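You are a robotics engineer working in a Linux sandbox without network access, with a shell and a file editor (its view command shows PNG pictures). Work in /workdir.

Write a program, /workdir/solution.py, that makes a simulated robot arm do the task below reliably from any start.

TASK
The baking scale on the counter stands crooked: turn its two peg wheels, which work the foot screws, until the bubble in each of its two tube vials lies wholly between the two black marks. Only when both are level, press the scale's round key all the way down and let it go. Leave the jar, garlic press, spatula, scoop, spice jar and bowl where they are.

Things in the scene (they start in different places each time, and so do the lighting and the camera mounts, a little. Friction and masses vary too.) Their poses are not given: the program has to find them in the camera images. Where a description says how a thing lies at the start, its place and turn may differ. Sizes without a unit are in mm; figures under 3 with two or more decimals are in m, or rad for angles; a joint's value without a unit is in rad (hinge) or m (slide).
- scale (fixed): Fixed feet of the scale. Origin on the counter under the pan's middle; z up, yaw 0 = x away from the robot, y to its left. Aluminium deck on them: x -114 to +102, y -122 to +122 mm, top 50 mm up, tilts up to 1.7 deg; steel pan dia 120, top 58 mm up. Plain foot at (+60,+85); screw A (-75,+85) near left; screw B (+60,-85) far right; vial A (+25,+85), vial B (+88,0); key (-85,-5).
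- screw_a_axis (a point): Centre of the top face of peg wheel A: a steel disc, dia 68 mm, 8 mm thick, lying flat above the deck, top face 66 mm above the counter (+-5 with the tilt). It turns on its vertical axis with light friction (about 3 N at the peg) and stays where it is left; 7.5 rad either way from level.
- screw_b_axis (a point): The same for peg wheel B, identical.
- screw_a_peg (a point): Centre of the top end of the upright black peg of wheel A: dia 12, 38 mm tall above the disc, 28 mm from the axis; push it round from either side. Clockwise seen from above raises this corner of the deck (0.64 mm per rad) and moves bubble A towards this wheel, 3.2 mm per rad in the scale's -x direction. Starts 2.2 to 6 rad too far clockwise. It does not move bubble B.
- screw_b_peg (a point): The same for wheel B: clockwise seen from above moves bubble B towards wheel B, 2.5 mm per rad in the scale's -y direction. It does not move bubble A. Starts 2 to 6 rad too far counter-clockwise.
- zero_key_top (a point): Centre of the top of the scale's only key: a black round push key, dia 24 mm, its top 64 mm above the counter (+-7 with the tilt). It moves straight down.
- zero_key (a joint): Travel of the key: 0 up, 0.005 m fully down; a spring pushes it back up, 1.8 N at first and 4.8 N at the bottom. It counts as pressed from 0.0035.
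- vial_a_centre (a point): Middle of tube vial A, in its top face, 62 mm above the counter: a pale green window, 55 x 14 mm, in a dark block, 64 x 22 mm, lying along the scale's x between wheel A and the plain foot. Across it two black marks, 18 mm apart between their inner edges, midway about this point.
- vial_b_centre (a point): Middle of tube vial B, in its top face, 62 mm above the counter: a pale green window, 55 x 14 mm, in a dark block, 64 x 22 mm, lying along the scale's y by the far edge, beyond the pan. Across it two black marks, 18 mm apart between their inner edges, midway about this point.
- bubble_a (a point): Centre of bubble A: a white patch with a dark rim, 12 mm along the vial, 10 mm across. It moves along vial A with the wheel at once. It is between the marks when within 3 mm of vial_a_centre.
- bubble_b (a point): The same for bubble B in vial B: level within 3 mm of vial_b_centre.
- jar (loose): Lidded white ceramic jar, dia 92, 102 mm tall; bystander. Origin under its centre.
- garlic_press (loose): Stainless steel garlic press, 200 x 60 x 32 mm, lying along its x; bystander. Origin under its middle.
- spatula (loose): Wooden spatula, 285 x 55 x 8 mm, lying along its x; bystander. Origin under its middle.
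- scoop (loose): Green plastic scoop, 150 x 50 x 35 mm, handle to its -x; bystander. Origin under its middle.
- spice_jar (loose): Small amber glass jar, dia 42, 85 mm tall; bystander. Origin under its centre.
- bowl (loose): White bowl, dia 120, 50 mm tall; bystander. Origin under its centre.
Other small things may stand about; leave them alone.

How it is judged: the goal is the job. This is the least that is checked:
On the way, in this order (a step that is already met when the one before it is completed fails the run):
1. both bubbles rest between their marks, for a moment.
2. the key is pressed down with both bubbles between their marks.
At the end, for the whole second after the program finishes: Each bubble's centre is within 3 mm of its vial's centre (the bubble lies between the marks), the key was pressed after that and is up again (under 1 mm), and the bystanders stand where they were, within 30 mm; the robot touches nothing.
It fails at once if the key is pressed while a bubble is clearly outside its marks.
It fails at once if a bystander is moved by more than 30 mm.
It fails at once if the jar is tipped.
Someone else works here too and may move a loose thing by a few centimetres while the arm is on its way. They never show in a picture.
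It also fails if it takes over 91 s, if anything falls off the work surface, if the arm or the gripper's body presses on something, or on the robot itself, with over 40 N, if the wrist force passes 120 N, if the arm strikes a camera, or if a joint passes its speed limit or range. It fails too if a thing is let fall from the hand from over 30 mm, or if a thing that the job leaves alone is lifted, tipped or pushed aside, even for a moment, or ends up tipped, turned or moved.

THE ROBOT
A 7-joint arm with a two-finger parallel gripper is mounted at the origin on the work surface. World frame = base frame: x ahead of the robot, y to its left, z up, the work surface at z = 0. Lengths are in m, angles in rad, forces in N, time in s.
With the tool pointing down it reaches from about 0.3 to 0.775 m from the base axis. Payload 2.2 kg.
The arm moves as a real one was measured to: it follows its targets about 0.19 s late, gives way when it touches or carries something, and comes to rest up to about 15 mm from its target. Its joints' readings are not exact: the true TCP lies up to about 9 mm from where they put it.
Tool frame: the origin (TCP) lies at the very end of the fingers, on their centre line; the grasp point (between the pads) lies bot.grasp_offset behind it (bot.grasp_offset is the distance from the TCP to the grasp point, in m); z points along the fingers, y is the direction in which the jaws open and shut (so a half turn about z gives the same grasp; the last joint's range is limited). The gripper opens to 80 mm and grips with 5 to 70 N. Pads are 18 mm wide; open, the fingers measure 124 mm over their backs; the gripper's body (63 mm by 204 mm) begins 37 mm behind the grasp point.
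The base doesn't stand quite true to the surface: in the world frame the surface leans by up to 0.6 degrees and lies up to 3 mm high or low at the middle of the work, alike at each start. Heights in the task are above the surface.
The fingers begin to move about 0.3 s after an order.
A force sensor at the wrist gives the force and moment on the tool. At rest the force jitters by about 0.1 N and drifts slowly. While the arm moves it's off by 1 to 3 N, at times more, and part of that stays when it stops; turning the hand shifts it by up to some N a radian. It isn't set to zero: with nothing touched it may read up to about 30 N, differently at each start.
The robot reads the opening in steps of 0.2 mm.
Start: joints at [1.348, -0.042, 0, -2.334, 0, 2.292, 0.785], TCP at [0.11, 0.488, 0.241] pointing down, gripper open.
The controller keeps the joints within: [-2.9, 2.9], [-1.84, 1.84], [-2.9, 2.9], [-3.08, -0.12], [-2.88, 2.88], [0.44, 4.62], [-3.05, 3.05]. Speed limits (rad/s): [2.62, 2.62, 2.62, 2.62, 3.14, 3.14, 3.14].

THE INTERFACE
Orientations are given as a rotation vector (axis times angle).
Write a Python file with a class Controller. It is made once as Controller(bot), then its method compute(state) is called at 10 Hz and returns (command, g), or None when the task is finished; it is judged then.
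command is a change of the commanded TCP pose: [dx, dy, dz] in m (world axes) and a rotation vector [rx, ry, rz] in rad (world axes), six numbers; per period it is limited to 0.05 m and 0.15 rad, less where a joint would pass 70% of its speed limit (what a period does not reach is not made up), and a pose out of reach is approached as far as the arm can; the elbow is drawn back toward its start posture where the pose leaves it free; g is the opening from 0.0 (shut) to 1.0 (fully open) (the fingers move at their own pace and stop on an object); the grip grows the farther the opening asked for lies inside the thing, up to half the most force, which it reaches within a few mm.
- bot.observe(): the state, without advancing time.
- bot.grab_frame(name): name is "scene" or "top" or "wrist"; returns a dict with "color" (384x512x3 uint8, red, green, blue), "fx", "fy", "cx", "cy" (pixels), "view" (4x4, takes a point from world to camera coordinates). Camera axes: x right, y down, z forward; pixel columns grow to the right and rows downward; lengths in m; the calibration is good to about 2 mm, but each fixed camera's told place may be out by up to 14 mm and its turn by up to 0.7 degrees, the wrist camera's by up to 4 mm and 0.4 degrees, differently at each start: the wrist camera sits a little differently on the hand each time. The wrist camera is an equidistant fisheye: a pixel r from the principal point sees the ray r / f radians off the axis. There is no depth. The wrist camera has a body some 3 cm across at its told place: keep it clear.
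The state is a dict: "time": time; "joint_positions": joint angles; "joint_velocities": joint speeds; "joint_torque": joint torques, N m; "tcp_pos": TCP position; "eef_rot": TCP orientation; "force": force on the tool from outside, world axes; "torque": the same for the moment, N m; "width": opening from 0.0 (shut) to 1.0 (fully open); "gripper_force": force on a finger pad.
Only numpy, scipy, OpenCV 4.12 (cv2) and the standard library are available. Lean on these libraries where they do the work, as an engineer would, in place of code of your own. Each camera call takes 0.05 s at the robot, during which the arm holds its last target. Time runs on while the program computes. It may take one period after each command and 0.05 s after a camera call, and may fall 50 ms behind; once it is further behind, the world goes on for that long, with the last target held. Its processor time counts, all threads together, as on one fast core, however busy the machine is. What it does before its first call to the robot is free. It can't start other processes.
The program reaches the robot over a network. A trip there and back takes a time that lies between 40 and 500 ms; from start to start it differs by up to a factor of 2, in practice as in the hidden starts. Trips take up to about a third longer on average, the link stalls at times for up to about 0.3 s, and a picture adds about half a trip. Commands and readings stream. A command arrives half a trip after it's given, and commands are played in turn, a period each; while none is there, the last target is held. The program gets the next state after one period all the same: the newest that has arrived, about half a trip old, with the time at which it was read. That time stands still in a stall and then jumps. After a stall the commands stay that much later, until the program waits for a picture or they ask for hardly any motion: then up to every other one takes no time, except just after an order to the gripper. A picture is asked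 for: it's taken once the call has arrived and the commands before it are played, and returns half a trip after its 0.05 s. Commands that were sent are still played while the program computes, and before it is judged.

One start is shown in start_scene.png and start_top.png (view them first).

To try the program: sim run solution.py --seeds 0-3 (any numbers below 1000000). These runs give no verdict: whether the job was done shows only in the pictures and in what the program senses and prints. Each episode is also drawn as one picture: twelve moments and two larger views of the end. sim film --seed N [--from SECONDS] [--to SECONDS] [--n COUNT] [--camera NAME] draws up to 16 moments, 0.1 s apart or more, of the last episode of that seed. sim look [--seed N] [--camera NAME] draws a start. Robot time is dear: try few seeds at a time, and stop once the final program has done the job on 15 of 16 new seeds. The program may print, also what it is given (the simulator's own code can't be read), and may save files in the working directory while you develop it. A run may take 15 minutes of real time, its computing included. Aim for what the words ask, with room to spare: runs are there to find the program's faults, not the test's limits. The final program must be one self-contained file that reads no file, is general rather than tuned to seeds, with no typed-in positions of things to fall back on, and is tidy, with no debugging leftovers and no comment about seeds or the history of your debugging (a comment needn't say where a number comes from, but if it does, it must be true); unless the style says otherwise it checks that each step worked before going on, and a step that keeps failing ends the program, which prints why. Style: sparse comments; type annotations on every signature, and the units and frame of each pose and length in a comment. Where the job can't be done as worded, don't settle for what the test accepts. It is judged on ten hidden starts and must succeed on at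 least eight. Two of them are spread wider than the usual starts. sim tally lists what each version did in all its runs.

View /workdir/start_scene.png

View /workdir/start_top.png

```bash
cd /workdir; ls -la; sim --help; sim run --help; sim look --help; sim film --help; nproc; python3 -V
```

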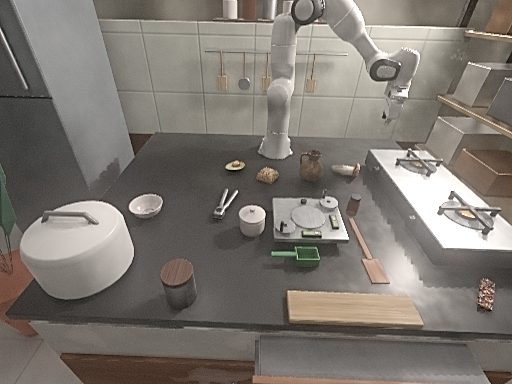

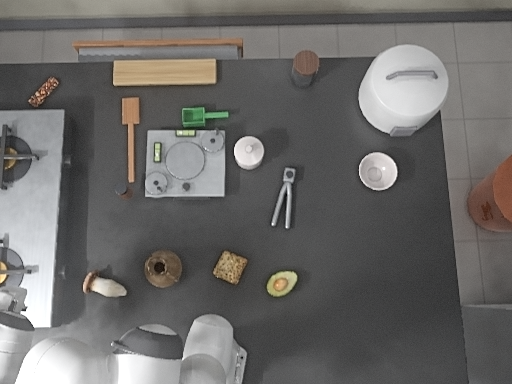

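```text
total 548
drwxr-xr-x  3 agent agent   4096 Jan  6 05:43 .
drwxr-xr-x 23 root  root    4096 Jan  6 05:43 ..
drwxr-xr-x  2 agent agent   4096 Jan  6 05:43 pics
-rw-r--r--  1 agent agent 285743 Jan  1  1970 start_scene.png
-rw-r--r--  1 agent agent 260006 Jan  1  1970 start_top.png
usage: sim [-h] {run,look,film,tally} ...

positional arguments:
  {run,look,film,tally}

options:
  -h, --help            show this help message and exit
usage: sim run [-h] [--seeds SEEDS] [--film] program

positional arguments:
  program

options:
  -h, --help     show this help message and exit
  --seeds SEEDS
  --film
usage: sim look [-h] [--seed SEED] [--camera CAMERA]

options:
  -h, --help       show this help message and exit
  --seed SEED
  --camera CAMERA
usage: sim film [-h] [--seed SEED] [--from START] [--to STOP] [--n N]
                [--camera CAMERA]

options:
  -h, --help       show this help message and exit
  --seed SEED
  --from START
  --to STOP
  --n N
  --camera CAMERA
4
Python 3.13.15
```

```bash
cd /workdir; ls pics; for s in 0 1 2; do sim look --seed $s --camera top; done; sim look --seed 0 --camera wrist; sim tally; ls pics
```

```text
picture: /workdir/pics/look_1.png
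picture: /workdir/pics/look_2.png
picture: /workdir/pics/look_3.png
picture: /workdir/pics/look_4.png
no runs yet
look_1.png
look_2.png
look_3.png
look_4.png
```

```bash
cd /workdir; python3 -c "
import cv2,numpy as np
ims=[cv2.imread(f'pics/look_{i}.png') for i in range(1,5)]
print([i.shape for i in ims])
cv2.imwrite('m.png',np.vstack([np.hstack(ims[:2]),np.hstack(ims[2:])]))"
```

View /workdir/m.png

```text
[(384, 512, 3), (384, 512, 3), (384, 512, 3), (384, 512, 3)]
```

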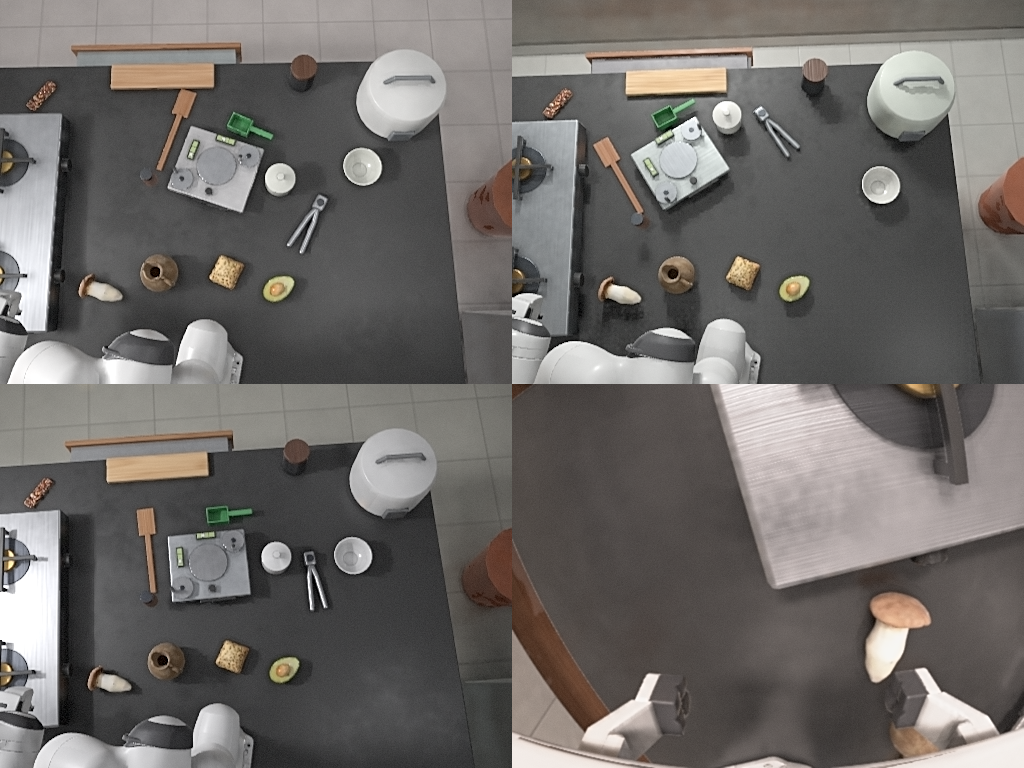

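```bash
cd /workdir; mkdir -p d; cat > probe0.py <<'E'
import numpy as np, pickle, time, os
class Controller:
    def __init__(s, bot):
        s.bot=bot
    def compute(s, st):
        fr={n:s.bot.grab_frame(n) for n in ("top","scene","wrist")}
        k=len([f for f in os.listdir('/workdir/d') if f.startswith('s')])
        pickle.dump((st,fr),open(f'/workdir/d/s{k}_{os.getpid()}.pk','wb'))
        np.set_printoptions(precision=4,suppress=True)
        print(st, s.bot.grasp_offset, s.bot.observe()['time'])
        for n,f in fr.items(): print(n,{k:v for k,v in f.items() if k not in('color','view')},np.linalg.inv(f['view']))
        return None
E
sim run probe0.py --seeds 0-1; ls d
```

```text
seed 0: ran (1.72 s)
  peaks (forces smoothed over 0.04 s; joint_speed as a share of its limit): {'wrist_N': 0.03, 'joint_speed': 0.0}
  printed:
    {'time': 0.0, 'joint_positions': array([ 1.3479, -0.04  ,  0.0001, -2.336 , -0.    ,  2.2924,  0.7854]), 'joint_velocities': array([-0.0024, -0.0012, -0.0021,  0.0003,  0.0009,  0.0038,  0.0006]), 'joint_torque': array([  0.063 , -27.3209,   0.0444,  21.0405,   0.462 ,   2.3711,
             0.0607]), 'tcp_pos': array([0.1103, 0.4868, 0.2396]), 'eef_rot': array([ 2.4529,  1.9593, -0.0044]), 'force': array([  8.2915,  16.0327, -26.8609]), 'torque': array([ 0.4237, -0.524 , -0.1855]), 'gripper_force': 0.0, 'width': 1.0002857142857142} 0.0088 0.3917
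    top {'fx': 498.51434400179926, 'fy': 498.51434400179926, 'cx': 253.65170927934926, 'cy': 189.03089980128107} [[-0.0268 -0.9771  0.2111  0.1854]
     [-0.9996  0.0283  0.0042 -0.1429]
     [-0.0101 -0.2109 -0.9775  1.5532]
     [ 0.      0.      0.      1.    ]]
    scene {'fx': 259.64359028124466, 'fy': 259.64359028124466, 'cx': 249.3704677435865, 'cy': 191.18810607696878} [[-0.0091  0.6058 -0.7956  1.2633]
     [ 0.9998  0.0202  0.0039 -0.1241]
     [ 0.0185 -0.7954 -0.6058  0.6812]
     [ 0.      0.      0.      1.    ]]
    wrist {'fx': 314.8823351058654, 'fy': 314.8823351058654, 'cx': 254.08142020271845, 'cy': 190.3849097263879} [[ 0.975  -0.2057 -0.084   0.1222]
     [-0.2222 -0.9008 -0.373   0.57  ]
     [ 0.001   0.3823 -0.924   0.3313]
     [ 0.      0.      0.      1.    ]]
seed 1: ran (1.72 s)
  peaks (forces smoothed over 0.04 s; joint_speed as a share of its limit): {'wrist_N': 0.03, 'joint_speed': 0.0}
  printed:
    {'time': 0.0, 'joint_positions': array([ 1.3479, -0.0399,  0.0001, -2.336 ,  0.    ,  2.2925,  0.7854]), 'joint_velocities': array([-0.0021, -0.0003,  0.0025,  0.0023,  0.0012,  0.002 ,  0.0013]), 'joint_torque': array([  0.065 , -27.3062,   0.0515,  21.058 ,   0.4751,   2.3768,
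             0.0604]), 'tcp_pos': array([0.1103, 0.4868, 0.2396]), 'eef_rot': array([ 2.4529,  1.9594, -0.0043]), 'force': array([  2.4142, -15.2156,  -6.9246]), 'torque': array([-0.1752,  0.0317, -0.161 ]), 'gripper_force': 0.0, 'width': 1.0002857142857142} 0.0088 0.3917
    top {'fx': 498.51434400179926, 'fy': 498.51434400179926, 'cx': 253.65170927934926, 'cy': 189.03089980128107} [[-0.035  -0.9754  0.2175  0.1579]
     [-0.9991  0.039   0.0139 -0.1295]
     [-0.0221 -0.2169 -0.976   1.5678]
     [ 0.      0.      0.      1.    ]]
    scene {'fx': 259.64359028124466, 'fy': 259.64359028124466, 'cx': 249.3704677435865, 'cy': 191.18810607696878} [[ 0.0244  0.5877 -0.8087  1.2698]
     [ 0.9995  0.0008  0.0308 -0.1429]
     [ 0.0188 -0.8091 -0.5874  0.635 ]
     [ 0.      0.      0.      1.    ]]
    wrist {'fx': 314.8823351058654, 'fy': 314.8823351058654, 'cx': 254.08142020271845, 'cy': 190.3849097263879} [[ 0.975  -0.2057 -0.084   0.1222]
     [-0.2222 -0.9008 -0.373   0.57  ]
     [ 0.001   0.3823 -0.924   0.3313]
     [ 0.      0.      0.      1.    ]]
2 run
s0_1117.pk
s1_1116.pk
```

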